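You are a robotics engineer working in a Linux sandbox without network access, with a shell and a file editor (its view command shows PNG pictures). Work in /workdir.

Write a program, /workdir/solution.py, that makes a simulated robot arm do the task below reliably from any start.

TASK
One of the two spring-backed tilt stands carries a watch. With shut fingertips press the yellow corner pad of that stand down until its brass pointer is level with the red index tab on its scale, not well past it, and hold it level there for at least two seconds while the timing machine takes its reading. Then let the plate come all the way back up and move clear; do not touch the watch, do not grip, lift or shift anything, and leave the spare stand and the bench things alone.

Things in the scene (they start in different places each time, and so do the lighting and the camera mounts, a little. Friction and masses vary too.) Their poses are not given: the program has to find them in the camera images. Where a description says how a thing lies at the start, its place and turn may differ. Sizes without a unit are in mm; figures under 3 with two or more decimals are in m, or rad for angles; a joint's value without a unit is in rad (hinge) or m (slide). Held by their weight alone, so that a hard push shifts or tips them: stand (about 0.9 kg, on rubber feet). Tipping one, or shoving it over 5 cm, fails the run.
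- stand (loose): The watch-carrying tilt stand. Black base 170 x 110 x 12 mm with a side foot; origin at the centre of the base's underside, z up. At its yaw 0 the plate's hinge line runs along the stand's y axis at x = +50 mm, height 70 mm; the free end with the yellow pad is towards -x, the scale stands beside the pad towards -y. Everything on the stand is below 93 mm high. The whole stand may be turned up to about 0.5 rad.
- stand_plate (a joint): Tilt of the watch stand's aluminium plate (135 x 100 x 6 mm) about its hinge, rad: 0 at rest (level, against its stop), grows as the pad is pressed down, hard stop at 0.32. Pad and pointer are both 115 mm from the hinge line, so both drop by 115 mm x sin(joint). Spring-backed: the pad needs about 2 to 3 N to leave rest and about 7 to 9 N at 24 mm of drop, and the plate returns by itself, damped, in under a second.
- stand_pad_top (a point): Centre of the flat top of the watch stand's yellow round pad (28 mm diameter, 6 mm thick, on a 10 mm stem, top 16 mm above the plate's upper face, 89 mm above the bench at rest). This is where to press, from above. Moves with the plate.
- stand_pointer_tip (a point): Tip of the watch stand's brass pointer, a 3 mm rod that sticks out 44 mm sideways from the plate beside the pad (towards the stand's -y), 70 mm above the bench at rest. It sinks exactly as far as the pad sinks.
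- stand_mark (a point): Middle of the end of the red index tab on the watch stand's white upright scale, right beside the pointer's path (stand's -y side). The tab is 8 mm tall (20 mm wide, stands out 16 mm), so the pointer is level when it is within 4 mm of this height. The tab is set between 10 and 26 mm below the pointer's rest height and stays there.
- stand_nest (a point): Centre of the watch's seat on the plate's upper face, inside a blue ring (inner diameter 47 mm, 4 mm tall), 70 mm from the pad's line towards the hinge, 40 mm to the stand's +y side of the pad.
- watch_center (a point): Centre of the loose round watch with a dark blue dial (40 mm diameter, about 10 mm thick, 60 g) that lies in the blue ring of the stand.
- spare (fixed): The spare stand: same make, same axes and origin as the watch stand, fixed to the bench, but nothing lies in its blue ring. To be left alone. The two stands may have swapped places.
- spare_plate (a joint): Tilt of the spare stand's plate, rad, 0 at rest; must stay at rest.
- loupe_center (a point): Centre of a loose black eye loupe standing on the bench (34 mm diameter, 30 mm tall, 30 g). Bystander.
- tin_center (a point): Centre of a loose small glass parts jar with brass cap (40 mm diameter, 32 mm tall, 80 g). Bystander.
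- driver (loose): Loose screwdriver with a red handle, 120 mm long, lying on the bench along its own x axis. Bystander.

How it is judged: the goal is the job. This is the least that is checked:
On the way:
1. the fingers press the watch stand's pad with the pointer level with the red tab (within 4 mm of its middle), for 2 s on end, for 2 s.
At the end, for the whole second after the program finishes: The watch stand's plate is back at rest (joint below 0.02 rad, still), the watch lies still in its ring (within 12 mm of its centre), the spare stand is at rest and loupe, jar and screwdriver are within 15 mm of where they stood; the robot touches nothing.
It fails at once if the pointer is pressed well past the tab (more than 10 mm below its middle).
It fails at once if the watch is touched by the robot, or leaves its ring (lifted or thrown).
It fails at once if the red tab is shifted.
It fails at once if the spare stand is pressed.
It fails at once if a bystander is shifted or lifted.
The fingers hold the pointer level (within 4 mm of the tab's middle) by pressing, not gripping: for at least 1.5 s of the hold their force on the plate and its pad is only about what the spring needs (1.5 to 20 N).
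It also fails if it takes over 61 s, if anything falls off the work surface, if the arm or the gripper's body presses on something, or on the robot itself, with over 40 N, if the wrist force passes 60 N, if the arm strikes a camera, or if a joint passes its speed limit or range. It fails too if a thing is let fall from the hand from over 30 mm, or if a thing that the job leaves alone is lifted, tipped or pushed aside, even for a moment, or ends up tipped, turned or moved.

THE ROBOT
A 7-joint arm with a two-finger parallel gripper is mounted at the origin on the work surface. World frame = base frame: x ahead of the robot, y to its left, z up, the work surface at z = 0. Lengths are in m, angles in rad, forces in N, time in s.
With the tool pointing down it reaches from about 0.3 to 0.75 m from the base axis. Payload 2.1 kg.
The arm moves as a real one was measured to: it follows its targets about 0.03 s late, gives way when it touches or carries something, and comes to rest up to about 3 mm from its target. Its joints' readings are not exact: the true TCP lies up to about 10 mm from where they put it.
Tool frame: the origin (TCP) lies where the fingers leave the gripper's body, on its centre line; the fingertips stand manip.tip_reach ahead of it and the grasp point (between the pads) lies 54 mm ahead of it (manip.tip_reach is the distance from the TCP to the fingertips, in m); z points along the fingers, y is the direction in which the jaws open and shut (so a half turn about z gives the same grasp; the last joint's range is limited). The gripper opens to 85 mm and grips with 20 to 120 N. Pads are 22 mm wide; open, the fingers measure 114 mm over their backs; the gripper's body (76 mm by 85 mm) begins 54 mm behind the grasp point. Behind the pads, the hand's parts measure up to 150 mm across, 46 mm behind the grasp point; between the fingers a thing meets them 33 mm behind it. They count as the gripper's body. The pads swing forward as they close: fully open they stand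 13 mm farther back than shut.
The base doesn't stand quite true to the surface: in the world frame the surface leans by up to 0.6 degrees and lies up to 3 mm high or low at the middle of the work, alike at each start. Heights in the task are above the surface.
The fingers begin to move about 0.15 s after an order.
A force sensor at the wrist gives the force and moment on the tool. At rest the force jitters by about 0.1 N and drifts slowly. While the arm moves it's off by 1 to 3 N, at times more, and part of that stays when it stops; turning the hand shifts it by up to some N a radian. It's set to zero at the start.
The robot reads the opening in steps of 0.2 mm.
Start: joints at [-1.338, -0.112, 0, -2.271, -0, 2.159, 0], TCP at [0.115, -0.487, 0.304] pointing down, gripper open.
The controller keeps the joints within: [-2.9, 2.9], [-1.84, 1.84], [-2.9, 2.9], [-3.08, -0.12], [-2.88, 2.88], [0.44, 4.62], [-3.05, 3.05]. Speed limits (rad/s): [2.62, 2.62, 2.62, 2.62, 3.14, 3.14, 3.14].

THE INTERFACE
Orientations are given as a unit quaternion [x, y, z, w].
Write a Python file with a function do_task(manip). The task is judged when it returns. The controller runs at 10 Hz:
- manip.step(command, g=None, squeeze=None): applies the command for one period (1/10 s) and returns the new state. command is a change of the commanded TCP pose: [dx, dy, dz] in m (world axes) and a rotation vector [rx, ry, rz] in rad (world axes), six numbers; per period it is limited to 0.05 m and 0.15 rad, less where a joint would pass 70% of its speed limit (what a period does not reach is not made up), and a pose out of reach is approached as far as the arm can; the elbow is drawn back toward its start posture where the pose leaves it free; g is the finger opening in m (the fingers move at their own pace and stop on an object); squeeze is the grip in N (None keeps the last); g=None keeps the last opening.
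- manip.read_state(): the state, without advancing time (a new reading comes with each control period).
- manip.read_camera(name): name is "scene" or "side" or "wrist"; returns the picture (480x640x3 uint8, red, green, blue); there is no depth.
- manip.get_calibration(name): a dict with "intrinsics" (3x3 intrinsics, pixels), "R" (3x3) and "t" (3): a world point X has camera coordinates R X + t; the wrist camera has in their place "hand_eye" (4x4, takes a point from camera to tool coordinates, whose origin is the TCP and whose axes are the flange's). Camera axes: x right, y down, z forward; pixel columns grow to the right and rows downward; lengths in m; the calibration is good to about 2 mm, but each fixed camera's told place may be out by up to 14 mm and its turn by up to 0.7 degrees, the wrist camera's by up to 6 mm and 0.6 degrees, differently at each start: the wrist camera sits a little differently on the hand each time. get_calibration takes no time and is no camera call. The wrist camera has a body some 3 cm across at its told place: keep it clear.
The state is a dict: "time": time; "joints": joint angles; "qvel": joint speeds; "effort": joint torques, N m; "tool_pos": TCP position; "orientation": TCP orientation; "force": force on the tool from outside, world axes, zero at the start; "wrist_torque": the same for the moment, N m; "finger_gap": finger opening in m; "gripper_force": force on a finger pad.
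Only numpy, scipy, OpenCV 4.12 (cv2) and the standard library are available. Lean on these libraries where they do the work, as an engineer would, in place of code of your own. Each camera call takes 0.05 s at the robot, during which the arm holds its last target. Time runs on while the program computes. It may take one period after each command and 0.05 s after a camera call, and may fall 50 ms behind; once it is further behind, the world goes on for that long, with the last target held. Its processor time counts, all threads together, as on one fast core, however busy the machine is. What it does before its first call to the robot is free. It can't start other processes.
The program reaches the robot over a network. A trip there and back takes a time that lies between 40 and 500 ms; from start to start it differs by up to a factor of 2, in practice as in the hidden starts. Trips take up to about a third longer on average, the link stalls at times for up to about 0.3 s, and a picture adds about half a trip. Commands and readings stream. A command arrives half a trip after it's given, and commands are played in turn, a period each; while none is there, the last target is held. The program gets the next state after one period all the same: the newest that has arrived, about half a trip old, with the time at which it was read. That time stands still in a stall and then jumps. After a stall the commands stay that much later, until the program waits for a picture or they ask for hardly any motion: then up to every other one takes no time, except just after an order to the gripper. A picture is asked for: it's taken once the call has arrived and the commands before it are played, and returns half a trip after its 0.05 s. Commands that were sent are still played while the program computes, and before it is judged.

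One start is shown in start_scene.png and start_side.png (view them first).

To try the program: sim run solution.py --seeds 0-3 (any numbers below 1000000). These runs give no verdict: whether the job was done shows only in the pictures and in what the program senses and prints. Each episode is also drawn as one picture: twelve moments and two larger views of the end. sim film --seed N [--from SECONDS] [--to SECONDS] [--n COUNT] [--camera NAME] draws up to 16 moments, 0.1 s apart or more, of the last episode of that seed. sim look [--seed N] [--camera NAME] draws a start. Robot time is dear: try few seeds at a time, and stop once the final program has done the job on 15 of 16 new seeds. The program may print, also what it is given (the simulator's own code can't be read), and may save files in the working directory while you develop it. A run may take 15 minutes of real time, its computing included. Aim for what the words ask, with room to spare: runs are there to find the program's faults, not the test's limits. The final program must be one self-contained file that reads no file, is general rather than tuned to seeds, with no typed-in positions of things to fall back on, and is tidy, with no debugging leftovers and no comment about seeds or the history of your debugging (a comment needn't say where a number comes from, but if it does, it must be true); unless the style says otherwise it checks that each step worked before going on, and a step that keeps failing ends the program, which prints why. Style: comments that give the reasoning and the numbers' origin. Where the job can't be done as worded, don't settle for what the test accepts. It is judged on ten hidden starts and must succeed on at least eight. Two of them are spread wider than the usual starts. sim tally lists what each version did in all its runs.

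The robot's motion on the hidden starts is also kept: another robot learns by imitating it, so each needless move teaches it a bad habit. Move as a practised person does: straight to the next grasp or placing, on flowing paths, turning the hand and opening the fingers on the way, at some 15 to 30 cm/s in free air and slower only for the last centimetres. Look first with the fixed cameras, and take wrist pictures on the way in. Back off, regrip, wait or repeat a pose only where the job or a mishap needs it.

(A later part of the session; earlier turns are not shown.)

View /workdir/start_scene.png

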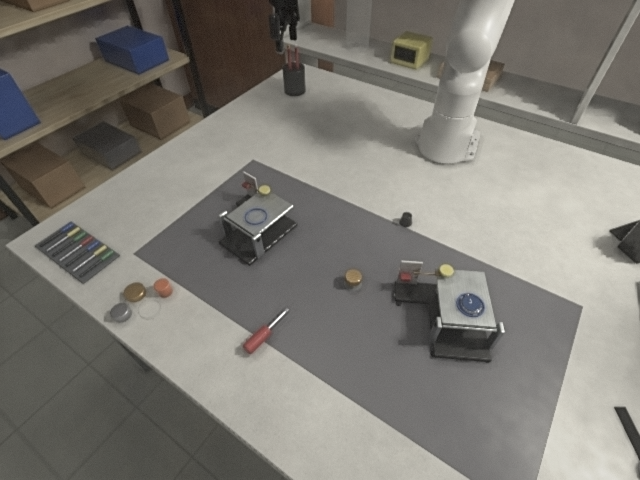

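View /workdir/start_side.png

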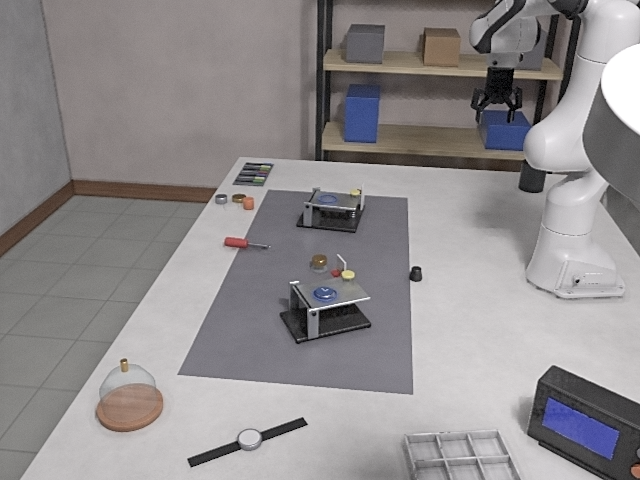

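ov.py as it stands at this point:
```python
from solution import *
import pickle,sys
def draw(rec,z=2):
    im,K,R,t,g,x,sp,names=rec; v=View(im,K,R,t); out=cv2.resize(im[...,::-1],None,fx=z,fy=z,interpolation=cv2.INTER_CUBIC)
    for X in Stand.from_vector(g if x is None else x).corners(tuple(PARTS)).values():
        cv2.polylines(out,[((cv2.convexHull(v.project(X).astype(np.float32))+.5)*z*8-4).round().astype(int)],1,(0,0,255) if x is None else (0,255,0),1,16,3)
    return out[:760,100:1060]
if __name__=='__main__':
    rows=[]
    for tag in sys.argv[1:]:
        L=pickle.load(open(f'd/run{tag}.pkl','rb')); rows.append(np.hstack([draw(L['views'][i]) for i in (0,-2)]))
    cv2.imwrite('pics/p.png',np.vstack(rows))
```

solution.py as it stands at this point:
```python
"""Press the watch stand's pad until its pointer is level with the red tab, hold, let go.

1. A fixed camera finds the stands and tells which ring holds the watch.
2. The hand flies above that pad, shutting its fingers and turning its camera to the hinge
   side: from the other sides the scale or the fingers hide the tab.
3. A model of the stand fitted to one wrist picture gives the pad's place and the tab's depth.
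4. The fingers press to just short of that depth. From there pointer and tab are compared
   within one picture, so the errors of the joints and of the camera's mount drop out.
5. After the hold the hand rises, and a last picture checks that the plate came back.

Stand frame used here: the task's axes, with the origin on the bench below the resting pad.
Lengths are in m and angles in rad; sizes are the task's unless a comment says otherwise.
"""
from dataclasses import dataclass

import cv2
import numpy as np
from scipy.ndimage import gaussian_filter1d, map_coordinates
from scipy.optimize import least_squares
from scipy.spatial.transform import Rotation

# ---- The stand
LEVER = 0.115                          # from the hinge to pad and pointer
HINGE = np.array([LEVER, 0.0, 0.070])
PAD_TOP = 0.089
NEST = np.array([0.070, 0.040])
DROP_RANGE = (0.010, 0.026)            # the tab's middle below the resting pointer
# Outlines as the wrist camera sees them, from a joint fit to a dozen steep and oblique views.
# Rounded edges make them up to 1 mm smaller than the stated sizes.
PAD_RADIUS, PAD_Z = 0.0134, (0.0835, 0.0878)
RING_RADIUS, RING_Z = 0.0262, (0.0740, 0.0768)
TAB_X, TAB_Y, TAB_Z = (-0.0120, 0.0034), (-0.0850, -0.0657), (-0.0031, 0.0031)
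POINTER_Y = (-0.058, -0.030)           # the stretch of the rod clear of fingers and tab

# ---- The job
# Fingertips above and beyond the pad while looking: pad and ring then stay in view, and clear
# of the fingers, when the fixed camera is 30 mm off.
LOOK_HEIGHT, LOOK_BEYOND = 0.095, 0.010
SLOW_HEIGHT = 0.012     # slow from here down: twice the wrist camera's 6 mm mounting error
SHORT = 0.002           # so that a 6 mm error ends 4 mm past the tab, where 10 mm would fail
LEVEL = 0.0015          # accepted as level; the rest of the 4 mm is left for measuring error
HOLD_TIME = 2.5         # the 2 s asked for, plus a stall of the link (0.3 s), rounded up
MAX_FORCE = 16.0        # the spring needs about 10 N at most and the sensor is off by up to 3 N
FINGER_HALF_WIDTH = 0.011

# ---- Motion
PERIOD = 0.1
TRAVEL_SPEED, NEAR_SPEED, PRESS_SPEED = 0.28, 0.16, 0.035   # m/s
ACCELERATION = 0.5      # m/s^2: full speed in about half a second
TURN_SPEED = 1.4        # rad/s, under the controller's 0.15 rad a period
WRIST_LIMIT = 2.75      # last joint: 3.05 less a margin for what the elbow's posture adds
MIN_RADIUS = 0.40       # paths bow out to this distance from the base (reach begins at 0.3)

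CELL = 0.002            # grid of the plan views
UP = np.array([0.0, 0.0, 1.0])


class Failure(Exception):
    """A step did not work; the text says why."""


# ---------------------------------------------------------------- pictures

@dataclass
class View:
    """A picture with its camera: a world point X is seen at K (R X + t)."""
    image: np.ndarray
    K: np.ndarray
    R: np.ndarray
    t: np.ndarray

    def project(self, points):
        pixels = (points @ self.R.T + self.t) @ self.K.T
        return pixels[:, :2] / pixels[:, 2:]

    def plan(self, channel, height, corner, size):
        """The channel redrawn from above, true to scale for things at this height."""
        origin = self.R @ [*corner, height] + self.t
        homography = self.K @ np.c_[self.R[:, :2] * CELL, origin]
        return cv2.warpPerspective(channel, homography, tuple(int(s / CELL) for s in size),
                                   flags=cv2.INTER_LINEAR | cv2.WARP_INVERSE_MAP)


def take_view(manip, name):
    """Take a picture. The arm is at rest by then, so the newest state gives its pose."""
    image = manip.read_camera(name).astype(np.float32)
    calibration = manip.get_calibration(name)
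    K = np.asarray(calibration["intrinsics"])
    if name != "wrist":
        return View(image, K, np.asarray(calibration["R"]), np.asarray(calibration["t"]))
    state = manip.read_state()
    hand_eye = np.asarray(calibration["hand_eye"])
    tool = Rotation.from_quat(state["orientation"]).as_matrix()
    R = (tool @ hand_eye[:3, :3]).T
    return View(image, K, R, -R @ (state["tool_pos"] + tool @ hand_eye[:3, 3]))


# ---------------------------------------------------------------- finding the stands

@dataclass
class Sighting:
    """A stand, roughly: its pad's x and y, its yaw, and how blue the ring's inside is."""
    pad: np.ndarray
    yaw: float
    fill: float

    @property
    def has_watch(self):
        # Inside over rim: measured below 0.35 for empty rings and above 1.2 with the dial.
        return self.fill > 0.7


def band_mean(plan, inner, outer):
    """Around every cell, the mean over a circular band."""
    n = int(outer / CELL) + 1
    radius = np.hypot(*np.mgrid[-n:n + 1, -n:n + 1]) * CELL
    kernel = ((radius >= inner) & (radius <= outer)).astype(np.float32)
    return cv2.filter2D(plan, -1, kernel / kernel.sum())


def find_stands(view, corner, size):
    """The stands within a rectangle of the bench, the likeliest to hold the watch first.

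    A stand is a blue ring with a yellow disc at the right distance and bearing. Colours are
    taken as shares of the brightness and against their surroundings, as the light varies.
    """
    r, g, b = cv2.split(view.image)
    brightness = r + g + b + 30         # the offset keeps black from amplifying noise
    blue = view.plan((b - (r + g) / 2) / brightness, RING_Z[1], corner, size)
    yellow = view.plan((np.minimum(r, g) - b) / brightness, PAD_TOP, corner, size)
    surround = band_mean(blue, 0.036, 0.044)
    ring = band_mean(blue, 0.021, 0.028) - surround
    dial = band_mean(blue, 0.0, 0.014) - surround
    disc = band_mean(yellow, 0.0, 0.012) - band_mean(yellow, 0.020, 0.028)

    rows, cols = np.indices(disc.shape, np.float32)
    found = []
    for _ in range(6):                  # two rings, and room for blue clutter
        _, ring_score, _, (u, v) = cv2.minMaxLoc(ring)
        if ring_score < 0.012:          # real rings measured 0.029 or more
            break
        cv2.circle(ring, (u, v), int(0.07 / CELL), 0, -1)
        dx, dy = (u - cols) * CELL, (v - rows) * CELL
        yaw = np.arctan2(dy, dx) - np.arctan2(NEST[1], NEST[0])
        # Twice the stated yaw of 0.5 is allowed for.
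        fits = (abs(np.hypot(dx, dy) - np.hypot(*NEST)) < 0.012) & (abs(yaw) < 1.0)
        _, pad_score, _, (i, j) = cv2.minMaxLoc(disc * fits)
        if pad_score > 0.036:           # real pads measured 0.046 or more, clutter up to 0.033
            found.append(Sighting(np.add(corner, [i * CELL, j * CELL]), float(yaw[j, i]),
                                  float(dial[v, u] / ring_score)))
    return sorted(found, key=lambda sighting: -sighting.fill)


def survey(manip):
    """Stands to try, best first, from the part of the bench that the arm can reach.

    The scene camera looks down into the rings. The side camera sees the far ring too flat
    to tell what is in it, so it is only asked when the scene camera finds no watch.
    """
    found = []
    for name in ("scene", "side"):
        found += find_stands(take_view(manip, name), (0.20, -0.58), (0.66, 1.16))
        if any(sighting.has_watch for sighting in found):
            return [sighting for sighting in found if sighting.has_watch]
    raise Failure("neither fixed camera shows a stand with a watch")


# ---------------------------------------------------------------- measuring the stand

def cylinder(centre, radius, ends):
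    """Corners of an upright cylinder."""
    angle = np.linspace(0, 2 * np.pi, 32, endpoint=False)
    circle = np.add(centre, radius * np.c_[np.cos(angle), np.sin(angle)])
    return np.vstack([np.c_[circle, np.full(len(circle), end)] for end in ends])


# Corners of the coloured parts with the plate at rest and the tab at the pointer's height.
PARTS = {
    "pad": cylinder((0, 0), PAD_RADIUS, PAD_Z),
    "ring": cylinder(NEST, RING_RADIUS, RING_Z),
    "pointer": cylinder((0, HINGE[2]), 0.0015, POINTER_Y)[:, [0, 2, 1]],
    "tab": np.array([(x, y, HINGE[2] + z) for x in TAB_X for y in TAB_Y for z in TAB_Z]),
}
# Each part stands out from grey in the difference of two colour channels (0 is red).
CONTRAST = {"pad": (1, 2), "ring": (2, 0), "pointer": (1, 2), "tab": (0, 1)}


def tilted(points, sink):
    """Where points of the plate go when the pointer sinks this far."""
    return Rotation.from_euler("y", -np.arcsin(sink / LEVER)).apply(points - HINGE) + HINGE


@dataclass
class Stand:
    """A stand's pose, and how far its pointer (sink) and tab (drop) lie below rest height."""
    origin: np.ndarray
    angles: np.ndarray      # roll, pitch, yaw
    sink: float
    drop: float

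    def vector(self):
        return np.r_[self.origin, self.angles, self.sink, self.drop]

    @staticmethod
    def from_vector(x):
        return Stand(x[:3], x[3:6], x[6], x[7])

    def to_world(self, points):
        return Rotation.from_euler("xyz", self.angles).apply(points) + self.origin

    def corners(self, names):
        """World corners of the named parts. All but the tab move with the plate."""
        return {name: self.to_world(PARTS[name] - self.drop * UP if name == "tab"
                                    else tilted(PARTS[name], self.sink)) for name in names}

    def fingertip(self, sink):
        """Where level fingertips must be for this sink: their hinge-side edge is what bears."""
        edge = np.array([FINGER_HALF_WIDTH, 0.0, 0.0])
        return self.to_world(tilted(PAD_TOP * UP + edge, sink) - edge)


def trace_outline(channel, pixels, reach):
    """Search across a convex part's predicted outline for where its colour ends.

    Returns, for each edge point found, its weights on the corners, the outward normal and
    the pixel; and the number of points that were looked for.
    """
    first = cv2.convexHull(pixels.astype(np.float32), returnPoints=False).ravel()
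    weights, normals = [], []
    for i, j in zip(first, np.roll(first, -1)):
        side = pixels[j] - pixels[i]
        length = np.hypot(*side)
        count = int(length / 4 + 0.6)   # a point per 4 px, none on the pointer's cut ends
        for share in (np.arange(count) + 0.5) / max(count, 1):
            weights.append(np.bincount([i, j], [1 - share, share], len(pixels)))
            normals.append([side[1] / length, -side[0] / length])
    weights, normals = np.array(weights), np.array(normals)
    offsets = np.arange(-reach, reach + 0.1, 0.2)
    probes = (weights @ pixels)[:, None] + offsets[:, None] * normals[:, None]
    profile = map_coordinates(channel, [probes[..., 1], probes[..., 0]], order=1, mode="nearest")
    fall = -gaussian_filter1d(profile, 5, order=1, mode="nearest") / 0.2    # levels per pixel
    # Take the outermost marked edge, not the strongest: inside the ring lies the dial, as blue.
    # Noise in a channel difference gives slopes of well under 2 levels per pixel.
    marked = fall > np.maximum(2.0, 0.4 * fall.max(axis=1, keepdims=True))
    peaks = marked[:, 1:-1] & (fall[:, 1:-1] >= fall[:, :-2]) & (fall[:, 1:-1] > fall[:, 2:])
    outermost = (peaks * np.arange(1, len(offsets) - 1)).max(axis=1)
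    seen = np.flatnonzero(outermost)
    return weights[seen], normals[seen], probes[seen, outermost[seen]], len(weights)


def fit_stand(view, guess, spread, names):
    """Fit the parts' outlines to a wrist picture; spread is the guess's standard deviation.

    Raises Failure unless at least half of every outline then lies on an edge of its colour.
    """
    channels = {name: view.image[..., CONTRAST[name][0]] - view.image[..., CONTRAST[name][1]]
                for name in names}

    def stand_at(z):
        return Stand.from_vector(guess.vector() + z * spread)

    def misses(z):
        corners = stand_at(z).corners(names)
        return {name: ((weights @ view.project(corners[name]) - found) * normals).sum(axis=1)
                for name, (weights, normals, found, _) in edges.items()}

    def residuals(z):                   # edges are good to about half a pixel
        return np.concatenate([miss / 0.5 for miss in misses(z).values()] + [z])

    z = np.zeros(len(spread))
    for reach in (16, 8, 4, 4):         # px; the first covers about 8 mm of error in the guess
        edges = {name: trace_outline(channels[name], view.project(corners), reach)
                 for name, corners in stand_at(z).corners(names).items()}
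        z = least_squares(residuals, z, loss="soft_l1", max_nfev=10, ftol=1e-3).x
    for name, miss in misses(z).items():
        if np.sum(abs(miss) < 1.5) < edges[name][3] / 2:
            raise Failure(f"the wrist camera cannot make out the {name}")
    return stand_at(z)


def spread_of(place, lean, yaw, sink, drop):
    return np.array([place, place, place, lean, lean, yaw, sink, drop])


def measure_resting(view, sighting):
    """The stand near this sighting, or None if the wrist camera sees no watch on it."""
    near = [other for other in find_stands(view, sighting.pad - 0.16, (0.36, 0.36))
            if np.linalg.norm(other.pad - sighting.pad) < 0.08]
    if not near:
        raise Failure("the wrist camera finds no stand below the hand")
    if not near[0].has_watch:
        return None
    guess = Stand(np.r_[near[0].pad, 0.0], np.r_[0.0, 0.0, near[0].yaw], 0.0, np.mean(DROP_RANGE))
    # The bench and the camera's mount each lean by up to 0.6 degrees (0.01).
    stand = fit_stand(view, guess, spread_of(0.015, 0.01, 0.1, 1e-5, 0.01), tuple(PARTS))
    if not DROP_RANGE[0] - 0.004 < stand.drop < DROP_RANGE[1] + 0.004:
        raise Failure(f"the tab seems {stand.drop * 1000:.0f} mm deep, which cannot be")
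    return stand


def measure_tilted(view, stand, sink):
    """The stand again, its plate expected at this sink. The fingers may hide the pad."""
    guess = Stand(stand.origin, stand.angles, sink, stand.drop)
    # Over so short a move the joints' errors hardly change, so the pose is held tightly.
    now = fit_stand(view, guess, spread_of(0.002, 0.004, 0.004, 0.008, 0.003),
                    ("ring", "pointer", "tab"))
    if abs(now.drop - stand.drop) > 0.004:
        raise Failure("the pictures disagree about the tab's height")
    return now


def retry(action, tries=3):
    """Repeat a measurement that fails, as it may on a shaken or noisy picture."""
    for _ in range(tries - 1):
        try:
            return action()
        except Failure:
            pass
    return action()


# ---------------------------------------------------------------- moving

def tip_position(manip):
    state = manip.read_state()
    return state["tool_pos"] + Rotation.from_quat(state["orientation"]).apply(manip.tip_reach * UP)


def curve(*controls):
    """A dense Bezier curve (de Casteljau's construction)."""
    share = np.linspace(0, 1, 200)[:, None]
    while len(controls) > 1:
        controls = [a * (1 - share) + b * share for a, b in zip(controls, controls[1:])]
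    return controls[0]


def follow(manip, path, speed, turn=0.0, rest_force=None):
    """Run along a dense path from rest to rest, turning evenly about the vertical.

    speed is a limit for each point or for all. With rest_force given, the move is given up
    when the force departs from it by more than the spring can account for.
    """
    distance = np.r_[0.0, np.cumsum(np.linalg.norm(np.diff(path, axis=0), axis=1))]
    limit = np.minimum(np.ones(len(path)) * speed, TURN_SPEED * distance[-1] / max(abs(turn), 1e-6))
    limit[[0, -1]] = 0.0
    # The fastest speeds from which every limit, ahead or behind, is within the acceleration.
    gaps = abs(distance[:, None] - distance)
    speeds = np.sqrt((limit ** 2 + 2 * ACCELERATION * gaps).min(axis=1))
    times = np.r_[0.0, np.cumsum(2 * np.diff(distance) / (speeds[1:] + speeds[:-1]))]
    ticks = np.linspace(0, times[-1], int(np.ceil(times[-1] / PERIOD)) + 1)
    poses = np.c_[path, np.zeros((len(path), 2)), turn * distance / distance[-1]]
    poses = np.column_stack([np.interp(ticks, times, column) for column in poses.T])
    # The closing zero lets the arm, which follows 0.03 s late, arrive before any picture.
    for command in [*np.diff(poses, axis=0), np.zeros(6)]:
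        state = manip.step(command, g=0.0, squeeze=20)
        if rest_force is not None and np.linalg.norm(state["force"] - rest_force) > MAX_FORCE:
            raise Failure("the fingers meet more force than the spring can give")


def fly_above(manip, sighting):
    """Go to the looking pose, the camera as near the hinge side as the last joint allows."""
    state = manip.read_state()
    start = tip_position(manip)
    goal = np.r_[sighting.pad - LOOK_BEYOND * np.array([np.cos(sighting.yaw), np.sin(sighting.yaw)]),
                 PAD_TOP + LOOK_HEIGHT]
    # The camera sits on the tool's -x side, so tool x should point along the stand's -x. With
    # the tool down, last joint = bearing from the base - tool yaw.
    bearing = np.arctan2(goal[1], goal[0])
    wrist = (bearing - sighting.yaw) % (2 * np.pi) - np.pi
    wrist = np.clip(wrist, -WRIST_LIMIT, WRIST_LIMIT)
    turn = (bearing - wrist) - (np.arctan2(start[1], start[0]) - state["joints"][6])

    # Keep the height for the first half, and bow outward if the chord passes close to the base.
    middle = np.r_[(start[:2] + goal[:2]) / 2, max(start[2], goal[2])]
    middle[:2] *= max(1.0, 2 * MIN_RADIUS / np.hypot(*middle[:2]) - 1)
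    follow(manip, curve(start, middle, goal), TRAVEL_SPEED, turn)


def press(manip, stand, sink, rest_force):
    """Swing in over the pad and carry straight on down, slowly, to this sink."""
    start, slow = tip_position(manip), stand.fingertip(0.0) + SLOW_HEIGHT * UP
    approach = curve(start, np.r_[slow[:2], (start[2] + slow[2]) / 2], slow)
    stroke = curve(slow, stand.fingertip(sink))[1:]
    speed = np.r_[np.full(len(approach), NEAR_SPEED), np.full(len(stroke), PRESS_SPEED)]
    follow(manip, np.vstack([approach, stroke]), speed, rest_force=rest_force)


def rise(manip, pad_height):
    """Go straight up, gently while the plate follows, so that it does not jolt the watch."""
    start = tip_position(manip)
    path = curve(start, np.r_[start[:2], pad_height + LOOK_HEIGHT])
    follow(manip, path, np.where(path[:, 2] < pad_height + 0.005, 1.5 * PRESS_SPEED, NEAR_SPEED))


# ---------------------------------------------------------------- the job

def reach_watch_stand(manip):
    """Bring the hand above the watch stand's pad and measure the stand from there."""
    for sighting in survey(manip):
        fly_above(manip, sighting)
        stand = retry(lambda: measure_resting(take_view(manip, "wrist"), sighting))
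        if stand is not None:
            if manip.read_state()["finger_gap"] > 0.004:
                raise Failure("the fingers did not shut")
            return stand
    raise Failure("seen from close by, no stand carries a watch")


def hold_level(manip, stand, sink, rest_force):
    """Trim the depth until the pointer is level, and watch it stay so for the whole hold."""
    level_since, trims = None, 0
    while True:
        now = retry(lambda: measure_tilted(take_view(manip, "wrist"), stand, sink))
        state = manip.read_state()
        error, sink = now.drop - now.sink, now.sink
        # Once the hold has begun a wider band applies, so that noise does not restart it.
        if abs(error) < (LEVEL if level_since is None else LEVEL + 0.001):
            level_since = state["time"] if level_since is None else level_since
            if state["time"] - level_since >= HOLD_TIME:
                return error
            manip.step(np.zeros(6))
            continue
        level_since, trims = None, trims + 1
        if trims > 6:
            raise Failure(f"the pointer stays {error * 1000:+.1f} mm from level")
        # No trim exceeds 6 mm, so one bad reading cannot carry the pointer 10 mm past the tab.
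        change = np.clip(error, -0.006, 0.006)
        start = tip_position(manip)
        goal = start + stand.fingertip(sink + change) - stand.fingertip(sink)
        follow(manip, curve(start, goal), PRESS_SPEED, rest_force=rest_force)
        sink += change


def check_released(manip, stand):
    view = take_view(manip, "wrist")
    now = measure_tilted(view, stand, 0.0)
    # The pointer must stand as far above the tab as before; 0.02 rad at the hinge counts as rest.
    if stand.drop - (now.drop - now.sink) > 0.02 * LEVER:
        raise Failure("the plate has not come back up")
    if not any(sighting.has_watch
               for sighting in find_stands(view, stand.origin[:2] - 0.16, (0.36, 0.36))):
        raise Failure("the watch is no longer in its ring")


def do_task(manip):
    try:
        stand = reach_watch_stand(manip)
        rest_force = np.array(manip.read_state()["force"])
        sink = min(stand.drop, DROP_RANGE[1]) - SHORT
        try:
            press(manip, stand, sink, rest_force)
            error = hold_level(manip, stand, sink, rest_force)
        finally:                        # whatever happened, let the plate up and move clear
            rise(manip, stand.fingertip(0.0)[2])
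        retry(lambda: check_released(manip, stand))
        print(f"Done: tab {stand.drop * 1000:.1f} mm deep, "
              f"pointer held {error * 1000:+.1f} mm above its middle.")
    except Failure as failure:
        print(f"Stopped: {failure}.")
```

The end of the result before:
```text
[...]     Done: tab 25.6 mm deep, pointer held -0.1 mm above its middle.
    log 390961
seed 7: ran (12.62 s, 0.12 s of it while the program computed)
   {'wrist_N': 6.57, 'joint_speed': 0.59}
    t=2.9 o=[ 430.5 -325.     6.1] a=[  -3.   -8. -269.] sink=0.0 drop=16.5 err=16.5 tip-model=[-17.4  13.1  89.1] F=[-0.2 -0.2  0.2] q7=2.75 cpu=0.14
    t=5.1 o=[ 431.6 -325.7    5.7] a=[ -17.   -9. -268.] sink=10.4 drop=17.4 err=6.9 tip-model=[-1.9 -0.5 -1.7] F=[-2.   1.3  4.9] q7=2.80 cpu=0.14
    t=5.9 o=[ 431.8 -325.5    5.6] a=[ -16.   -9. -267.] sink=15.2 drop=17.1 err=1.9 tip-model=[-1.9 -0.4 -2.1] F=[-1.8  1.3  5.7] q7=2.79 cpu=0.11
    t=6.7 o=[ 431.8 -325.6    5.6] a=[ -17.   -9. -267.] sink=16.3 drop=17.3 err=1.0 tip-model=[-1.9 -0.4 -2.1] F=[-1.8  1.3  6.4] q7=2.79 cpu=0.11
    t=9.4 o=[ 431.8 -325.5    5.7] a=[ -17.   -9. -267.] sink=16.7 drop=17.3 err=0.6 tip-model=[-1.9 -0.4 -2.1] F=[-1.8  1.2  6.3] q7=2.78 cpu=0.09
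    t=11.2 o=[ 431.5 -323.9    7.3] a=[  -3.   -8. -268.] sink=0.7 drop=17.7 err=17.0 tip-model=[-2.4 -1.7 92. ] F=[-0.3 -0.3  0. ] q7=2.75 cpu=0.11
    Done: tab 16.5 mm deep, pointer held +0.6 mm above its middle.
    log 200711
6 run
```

```bash
cd /workdir; cat > zoom.py <<'E'
from solution import *
import pickle,sys
def z(rec):
    im,K,R,t,g,x,sp,names=rec; v=View(im,K,R,t); C=Stand.from_vector(g if x is None else x).corners(('tab','pointer'))
    c=v.project(C['tab']).mean(0); u0,v0=int(c[0])-70,int(c[1])-36; p=im[v0:v0+72,u0:u0+106]; r,gg,b=cv2.split(p.astype(np.float32))
    q=cv2.merge([np.clip((gg-b)*4+30,0,255),0*r,np.clip((r-gg)*2+30,0,255)]).astype(np.uint8); o=[]
    for a in (p[...,::-1],q):
        out=cv2.resize(a,None,fx=4.5,fy=4.5,interpolation=cv2.INTER_CUBIC)
        for X in C.values(): cv2.polylines(out,[((cv2.convexHull(v.project(X).astype(np.float32))-[u0,v0]+.5)*4.5*8-4).round().astype(int)],1,(0,255,0),1,16,3)
        o.append(out)
    return np.hstack(o)
rows=[]
for tag in sys.argv[1:]:
    L=pickle.load(open(f'd/run{tag}.pkl','rb')); rows.append(np.hstack([z(L['views'][i]) for i in (0,-2)]))
cv2.imwrite('pics/p.png',np.vstack(rows))
E
python zoom.py 477281 390961 200711 377931 875866; python -c "
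from ov import *
L=pickle.load(open('d/run477281.pkl','rb'));L2=pickle.load(open('d/run200711.pkl','rb'))
cv2.imwrite('pics/q.png',np.vstack([np.hstack([draw(l['views'][i]) for i in (0,-2)]) for l in (L,L2)]))"
```

View /workdir/pics/p.png

View /workdir/pics/q.png

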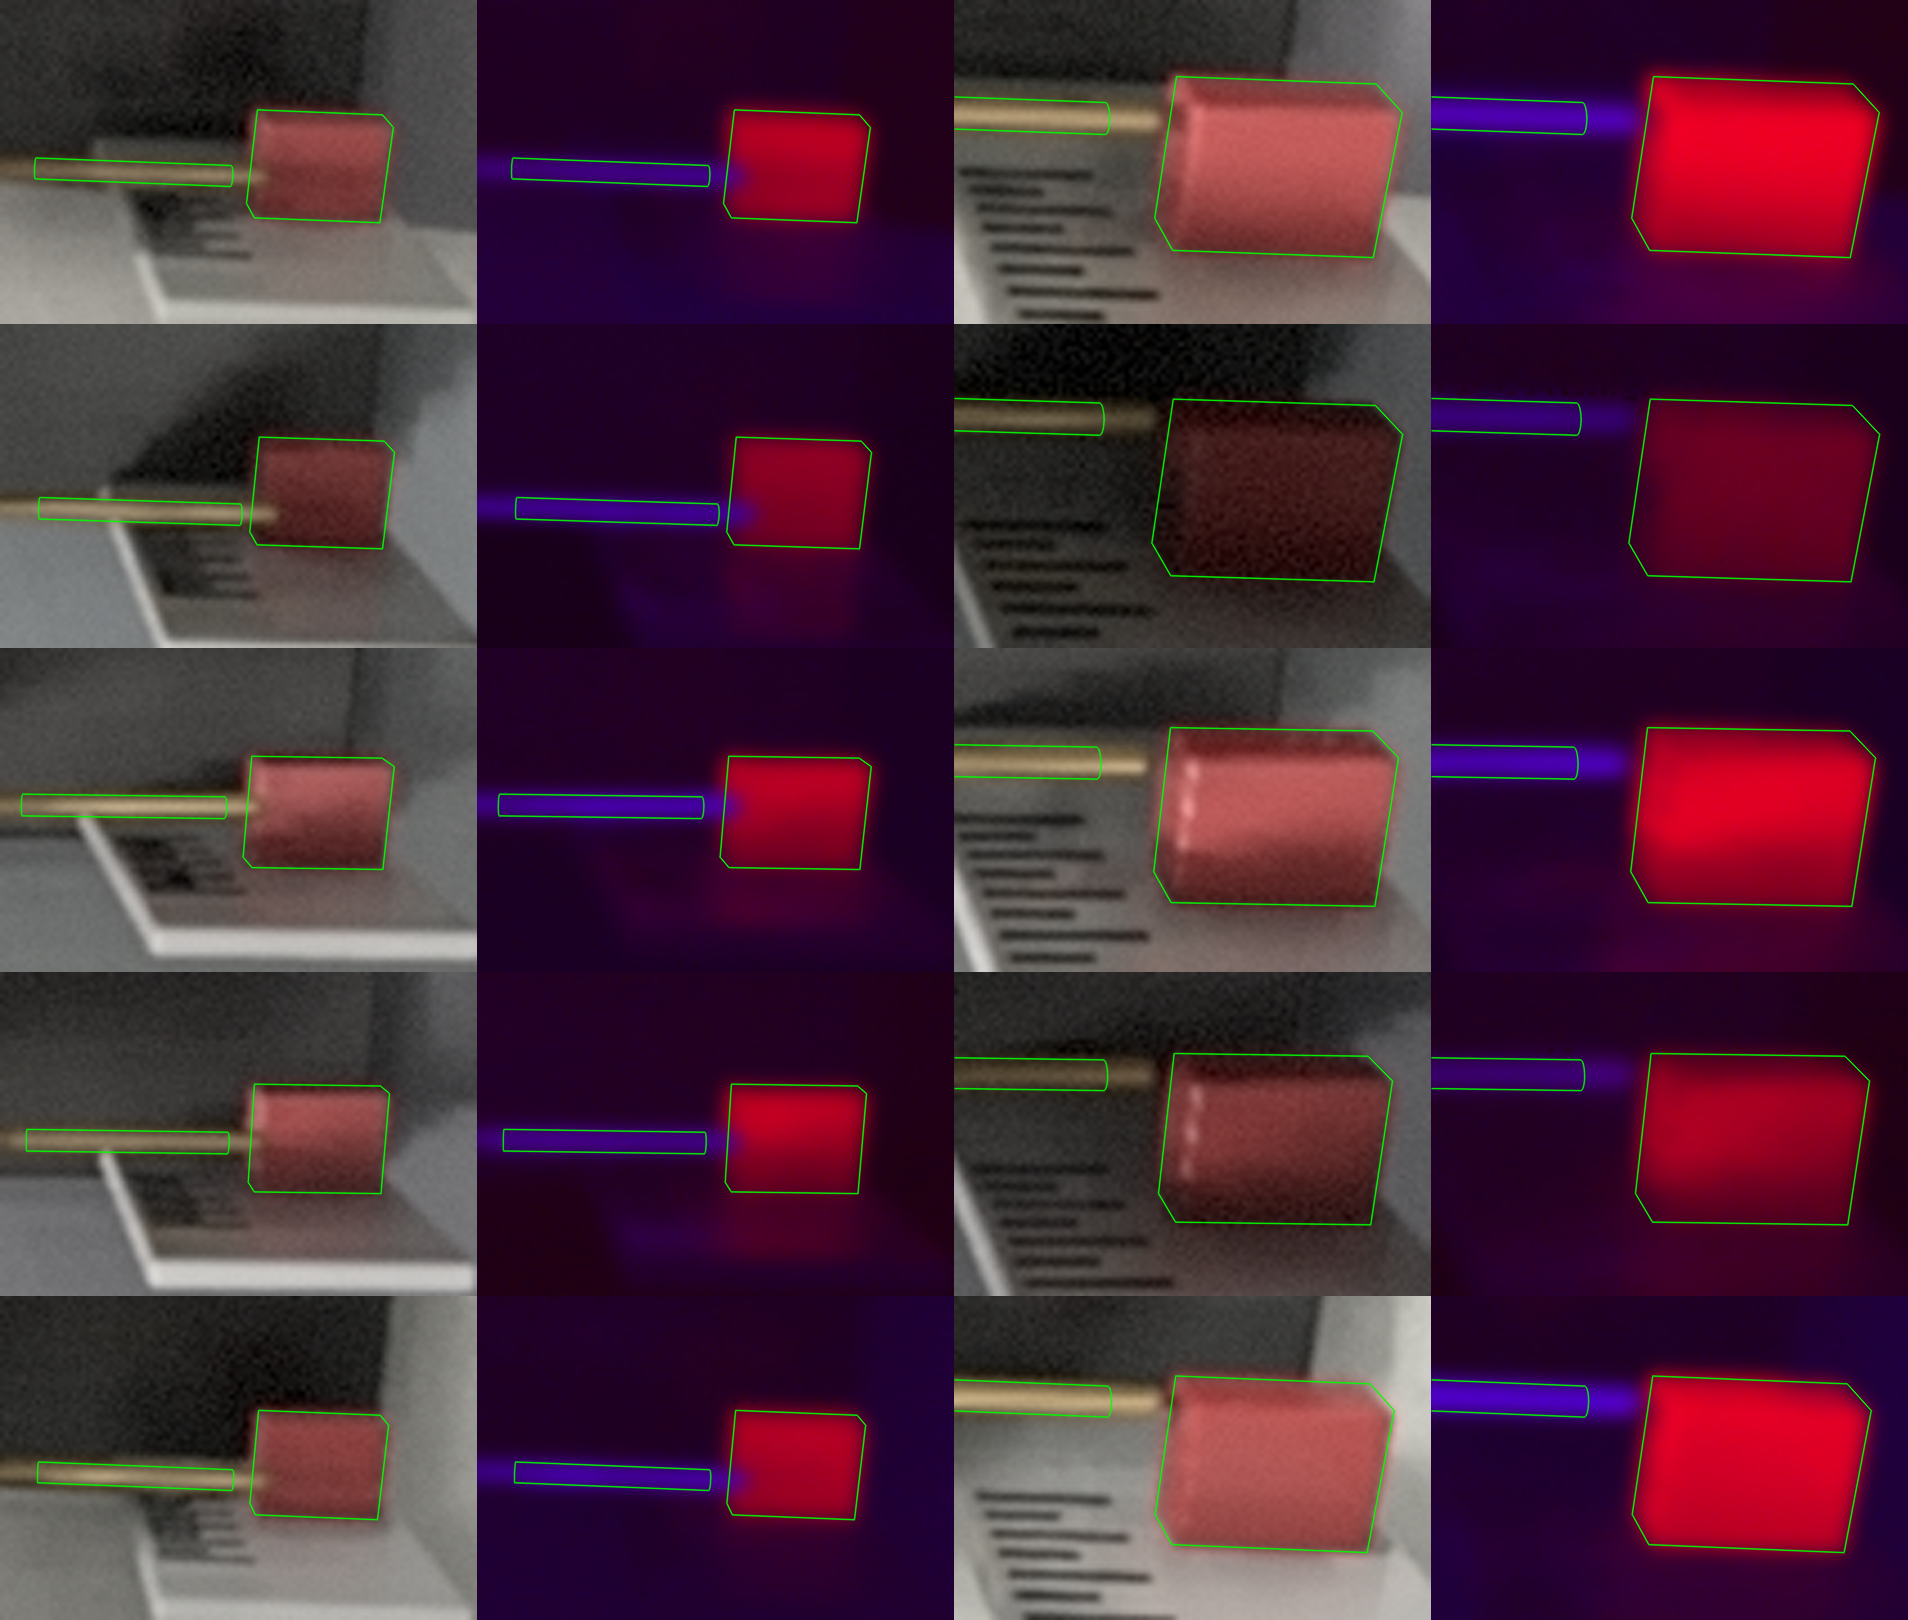

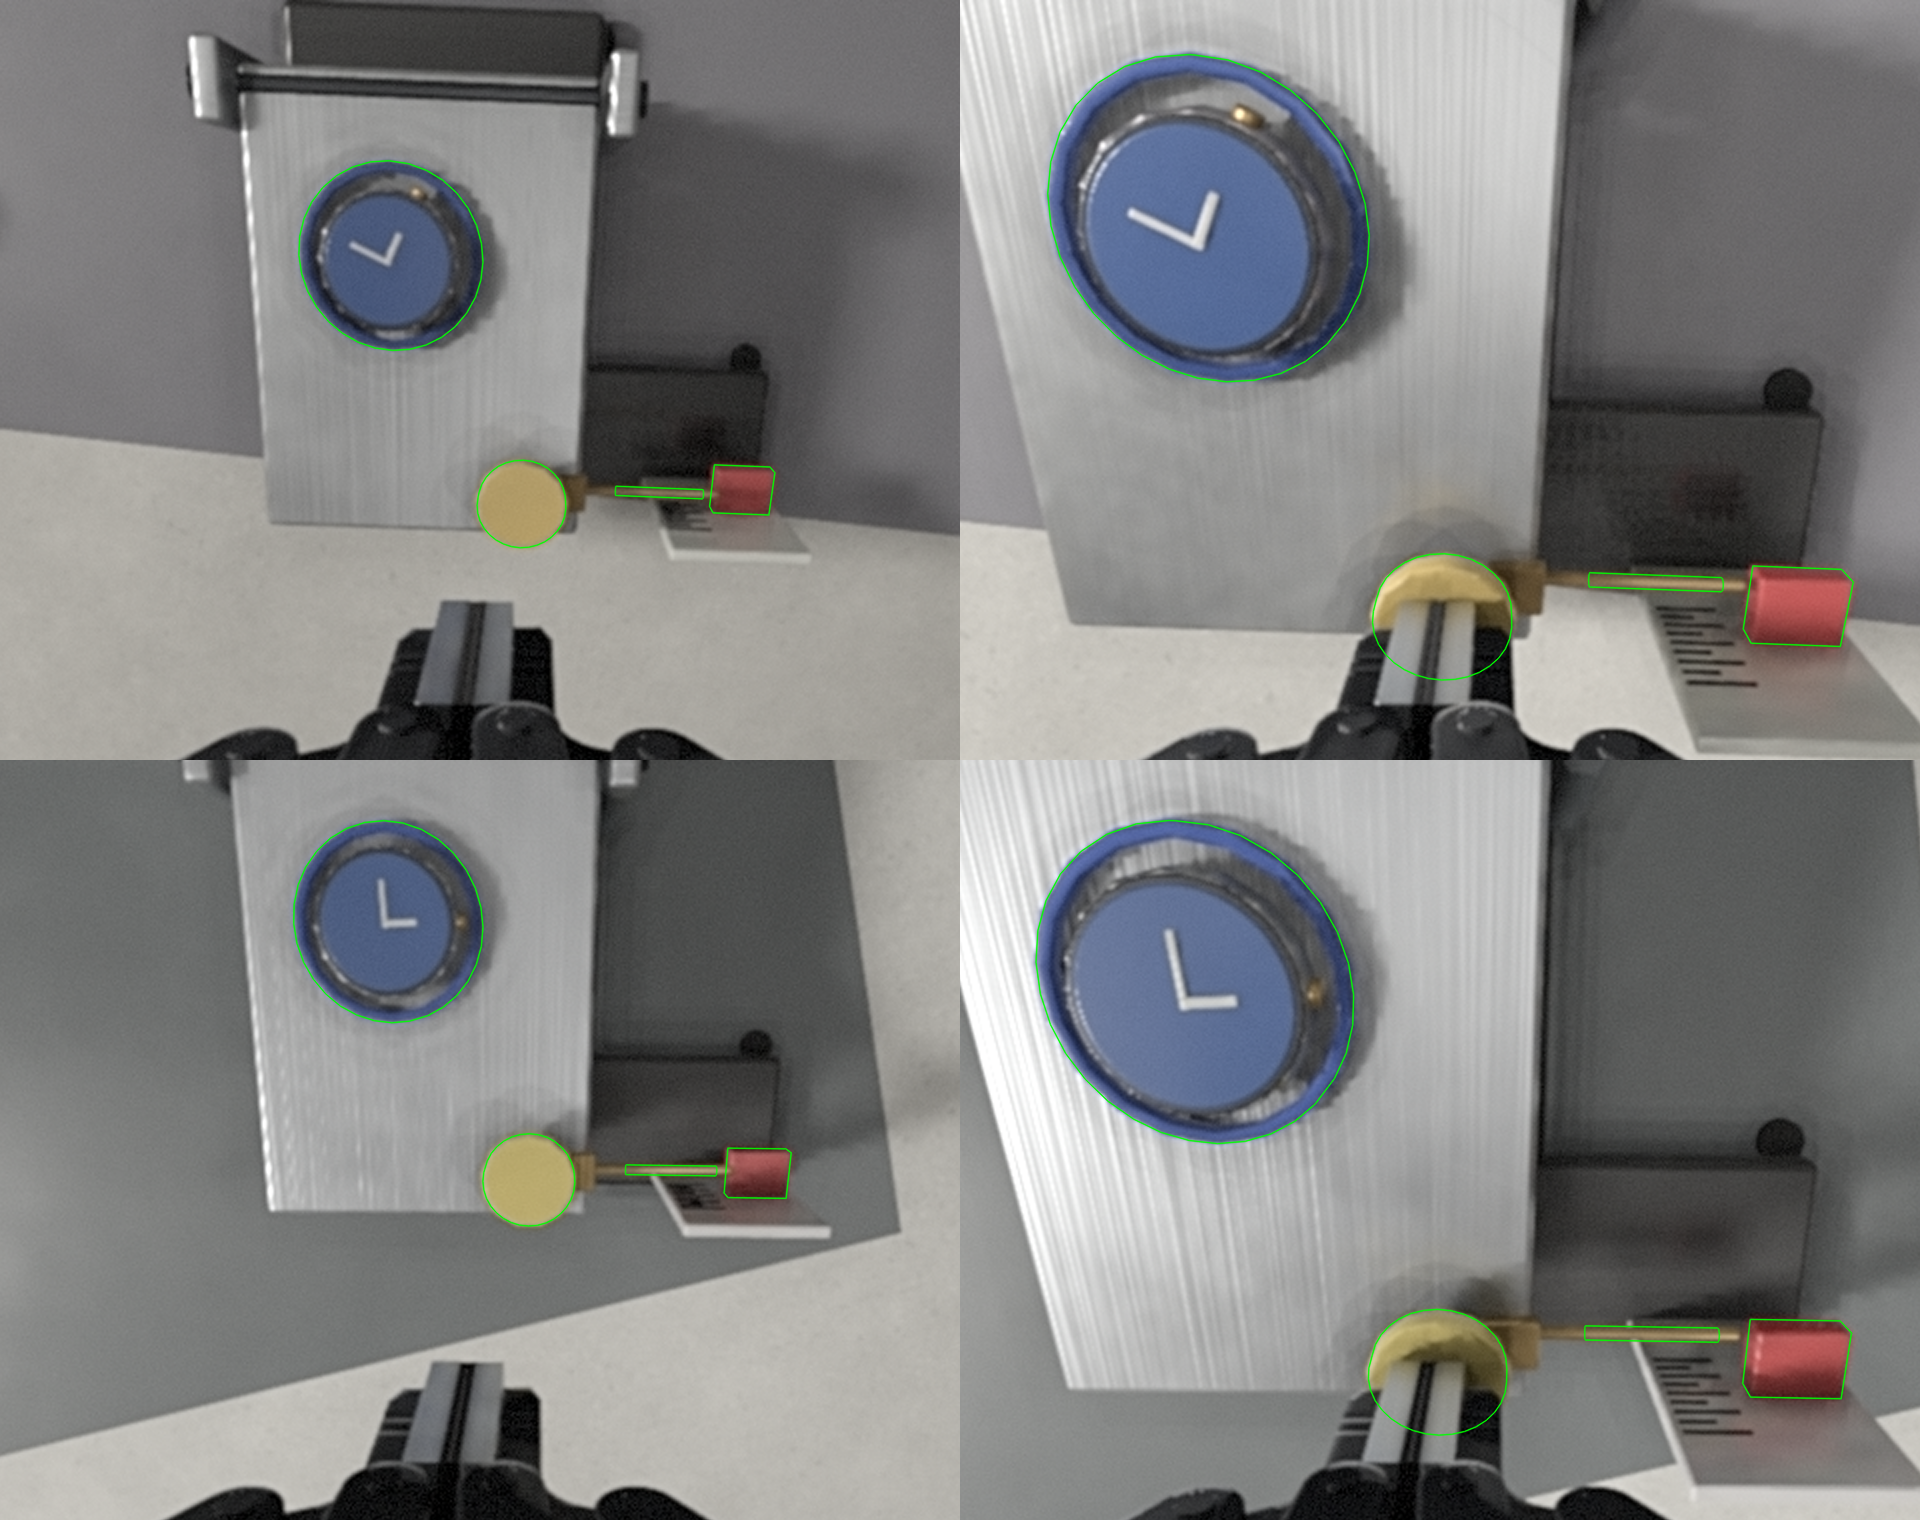

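```bash
cd /workdir; python - <<'E'
s=open('solution.py').read()
def rep(a,b):
    global s
    assert a in s,a
    s=s.replace(a,b)
rep('''SHORT = 0.002           # so that a 6 mm error ends 4 mm past the tab, where 10 mm would fail
''','''# The first stroke aims this much short and the arm gives way by some 2 mm more (measured), so a
# camera mounted 6 mm off takes the pointer 3 mm past the tab, where 10 mm would fail.
SHORT = 0.001
TRIM_GAIN = 1.15        # the pointer was measured to follow a trim by about 85 %
MAX_TRIM = 0.008        # one false reading cannot carry a level pointer 10 mm past the tab
''')
rep('''        # No trim exceeds 6 mm, so one bad reading cannot carry the pointer 10 mm past the tab.
        change = np.clip(error, -0.006, 0.006)
        start = tip_position(manip)
        goal = start + stand.fingertip(sink + change) - stand.fingertip(sink)
''','''        change = np.clip(error, -MAX_TRIM, MAX_TRIM)
        start = tip_position(manip)
        goal = start + TRIM_GAIN * (stand.fingertip(sink + change) - stand.fingertip(sink))
''')
rep("if abs(now.drop - stand.drop) > 0.004:","if abs((now.origin[2] - now.drop) - (stand.origin[2] - stand.drop)) > 0.005:")
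rep('''            found.append(Sighting(np.add(corner, [i * CELL, j * CELL]), float(yaw[j, i]),
                                  float(dial[v, u] / ring_score)))
    return sorted(found, key=lambda sighting: -sighting.fill)''','''            found.append(Sighting(np.add(corner, [i * CELL, j * CELL]), float(yaw[j, i]),
                                  float(dial[v, u] / ring_score), float(dial[v, u] * pad_score)))
    return sorted(found, key=lambda sighting: -sighting.score)''')
rep('''    """A stand, roughly: its pad's x and y, its yaw, and how blue the ring's inside is."""
    pad: np.ndarray
    yaw: float
    fill: float
''','''    """A stand, roughly."""
    pad: np.ndarray         # x, y
    yaw: float
    fill: float             # how blue the ring's inside is, as a share of its rim
    score: float            # how strongly it looks like a dial with a pad beside it
''')
rep('''    # Noise in a channel difference gives slopes of well under 2 levels per pixel.
    marked = fall > np.maximum(2.0,''','''    # Noise in a channel difference gives slopes of under 1 level per pixel.
    marked = fall > np.maximum(1.0,''')
a=s.index("def measure_resting"); b=s.index("    # The bench and the camera's mount")
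s=s[:a]+'''def sight_from_above(view, pad):
    """The stand that a wrist picture shows with its pad near this place."""
    for sighting in find_stands(view, pad - 0.16, (0.36, 0.36)):
        if np.linalg.norm(sighting.pad - pad) < 0.08:       # the stands are 170 mm long
            return sighting
    raise Failure("the wrist camera finds no stand below the hand")


def measure_resting(view, sighting):
    """The stand's pose and the tab's depth, the plate being at rest."""
    guess = Stand(np.r_[sighting.pad, 0.0], np.r_[0.0, 0.0, sighting.yaw], 0.0, np.mean(DROP_RANGE))
'''+s[b:]
rep('''    start = tip_position(manip)
    goal = np.r_[sighting.pad - LOOK_BEYOND * np.array([np.cos(sighting.yaw), np.sin(sighting.yaw)]),
                 PAD_TOP + LOOK_HEIGHT]
''','''    start, goal = tip_position(manip), sighting.look_point
''')
rep('''        return self.fill > 0.7
''','''        return self.fill > 0.7

    @property
    def look_point(self):
        beyond = -LOOK_BEYOND * np.array([np.cos(self.yaw), np.sin(self.yaw)])
        return np.r_[self.pad + beyond, PAD_TOP + LOOK_HEIGHT]
''')
a=s.index("def reach_watch_stand"); b=s.index("def hold_level")
s=s[:a]+'''def inspect(manip, sighting):
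    """Measure the stand below the hand; None if, from close by, it carries no watch."""
    view = take_view(manip, "wrist")
    sighting = sight_from_above(view, sighting.pad)
    if not sighting.has_watch:
        return None
    try:
        return measure_resting(view, sighting)
    except Failure:
        # The fingers or the picture's border may cut off a part: centre the view for a retry.
        start = tip_position(manip)
        if np.linalg.norm(sighting.look_point - start) > 0.005:
            follow(manip, curve(start, sighting.look_point), NEAR_SPEED)
        raise


def reach_watch_stand(manip):
    """Bring the hand above the watch stand's pad and measure the stand from there."""
    for sighting in survey(manip):
        fly_above(manip, sighting)
        stand = retry(lambda: inspect(manip, sighting))
        if stand is not None:
            if manip.read_state()["finger_gap"] > 0.004:
                raise Failure("the fingers did not shut")
            return stand
    raise Failure("seen from close by, no stand carries a watch")


'''+s[b:]
rep('''    if not any(sighting.has_watch
               for sighting in find_stands(view, stand.origin[:2] - 0.16, (0.36, 0.36))):''','''    if not sight_from_above(view, stand.origin[:2]).has_watch:''')
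open('solution.py','w').write(s)
E
cat > stress.py <<'E'
from solution import *
import pickle,glob
np.set_printoptions(precision=2,suppress=True,linewidth=200)
mods={'id':lambda i:i,'dark':lambda i:np.round(i*.45),'bright':lambda i:np.clip(i*1.4,0,255),'warm':lambda i:np.clip(i*np.float32([1.1,1,.88]),0,255),'cold':lambda i:np.clip(i*np.float32([.9,1,1.12]),0,255)}
for f in sorted(glob.glob('d/run*.pkl')):
    L=pickle.load(open(f,'rb')); V=L['views']; print(f)
    for n,m in mods.items():
        mk=lambda r:View(m(r[0].astype(np.float32)),*r[1:4]); im,c=L['scene']; o=[]
        print('  ',n,[round(s.fill,2) for s in find_stands(View(m(im.astype(np.float32)),c['intrinsics'],c['R'],c['t']),(.2,-.58),(.66,1.16))],end=' ')
        try:
            s=sight_from_above(mk(V[0]),V[0][4][:2]); st=measure_resting(mk(V[0]),s); print('fill %.2f drop %.1f'%(s.fill,st.drop*1e3),end=' ')
            for d in (0,-.009,.009):
                w=measure_tilted(mk(V[-2]),st,V[-2][4][6]+d); print('%.1f'%((w.drop-w.sink)*1e3),end=' ')
        except Failure as e: print('FAIL',e,end='')
        print()
E
python stress.py
```

```text
d/run200711.pkl
   id [1.38, 0.02] fill 1.40 drop 16.5 0.6 0.6 0.6 
   dark [1.39, 0.01] fill 1.43 drop 16.3 0.6 0.6 0.6 
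   bright [1.38, 0.02] fill 1.39 drop 16.5 1.0 1.0 1.0 
   warm [1.37, 0.02] fill 1.39 drop 17.7 0.8 0.8 0.9 
   cold [1.39, 0.02] fill 1.42 drop 16.2 -0.2 FAIL the pictures disagree about the tab's height
d/run377931.pkl
   id [1.43, 0.3] fill 1.45 drop 24.2 0.2 0.1 0.2 
   dark [1.46, 0.3] fill 1.48 drop 23.4 0.2 0.2 0.2 
   bright [1.42, 0.3] fill 1.45 drop 24.6 0.4 0.3 0.4 
   warm [1.41, 0.29] fill 1.45 drop 24.5 FAIL the pictures disagree about the tab's height
   cold [1.44, 0.31] fill 1.47 drop 23.4 0.3 0.4 0.4 
d/run390961.pkl
   id [1.66, 0.16] fill 1.36 drop 25.6 -0.1 -0.1 -0.0 
   dark [1.67, 0.17] fill 1.37 drop 25.7 -0.2 -0.2 -0.2 
   bright [1.71, 0.16] fill 1.35 drop 26.0 0.1 0.1 0.1 
   warm [1.64, 0.16] fill 1.35 drop 26.7 -0.6 -0.8 -0.7 
   cold [1.67, 0.17] fill 1.37 drop 24.4 0.3 0.2 0.3 
d/run470660.pkl
   id [1.76, 1.02, 0.12] fill 1.58 drop 11.2 -1.2 -1.1 -1.1 
   dark [1.77, 1.03, 0.12] fill 1.61 drop 11.7 -1.2 -1.2 -1.1 
   bright [1.75, 1.02, 0.12] fill 1.58 drop 11.5 -1.1 -1.1 -1.1 
   warm [1.73, 0.12] fill 1.56 drop 12.5 -1.0 -1.0 -1.0 
   cold [1.77, 1.0, 0.13] fill 1.60 drop 10.1 -1.7 -1.6 -1.6 
d/run477281.pkl
   id [1.31, 0.06] fill 1.55 drop 18.2 1.5 1.5 1.5 
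   dark [1.33, 0.05] fill 1.61 drop 18.2 1.4 1.3 1.4 
   bright [1.31, 0.06] fill 1.53 drop 18.2 1.4 1.4 1.4 
   warm [1.29, 0.05] fill 1.51 drop 19.2 1.3 1.4 1.4 
   cold [1.33, 0.06] fill 1.59 drop 16.6 1.6 1.6 1.7 
d/run693454.pkl
   id [1.35, 0.09] fill 1.38 drop 20.1 0.3 0.2 0.3 
   dark [1.28, 0.09] fill 1.40 drop 19.7 0.4 0.4 0.5 
   bright [1.35, 0.08] fill 1.38 drop 20.2 0.3 0.3 0.3 
   warm [1.34, 0.08] fill 1.37 drop 20.8 -0.0 -0.0 0.0 
   cold [1.28, 0.12] fill 1.40 drop 18.9 -0.1 0.6 -0.3 
d/run718367.pkl
   id [1.29, 0.04] fill 1.19 drop 22.5 -0.7 -0.7 -0.6 
   dark [1.31, 0.05] fill 1.21 drop 22.7 -0.5 -0.5 -0.5 
   bright [1.29, 0.04] fill 1.17 drop 22.9 -0.7 -0.7 -0.6 
   warm [1.28, 0.03] fill 1.17 drop 22.5 -0.8 -0.8 -0.8 
   cold [1.31, 0.05] fill 1.21 drop 22.7 -0.3 -0.3 -0.2 
d/run875866.pkl
   id [1.28, 0.04] fill 1.50 drop 25.4 1.3 1.3 1.3 
   dark [1.29, 0.05] fill 1.53 drop 25.8 1.5 1.4 1.5 
   bright [1.27, 0.04] fill 1.49 drop 25.4 1.5 1.5 1.5 
   warm [1.27, 0.04] fill 1.48 drop 25.4 0.6 0.6 0.6 
   cold [1.29, 0.04] fill 1.52 drop 26.2 2.8 2.7 2.8
```

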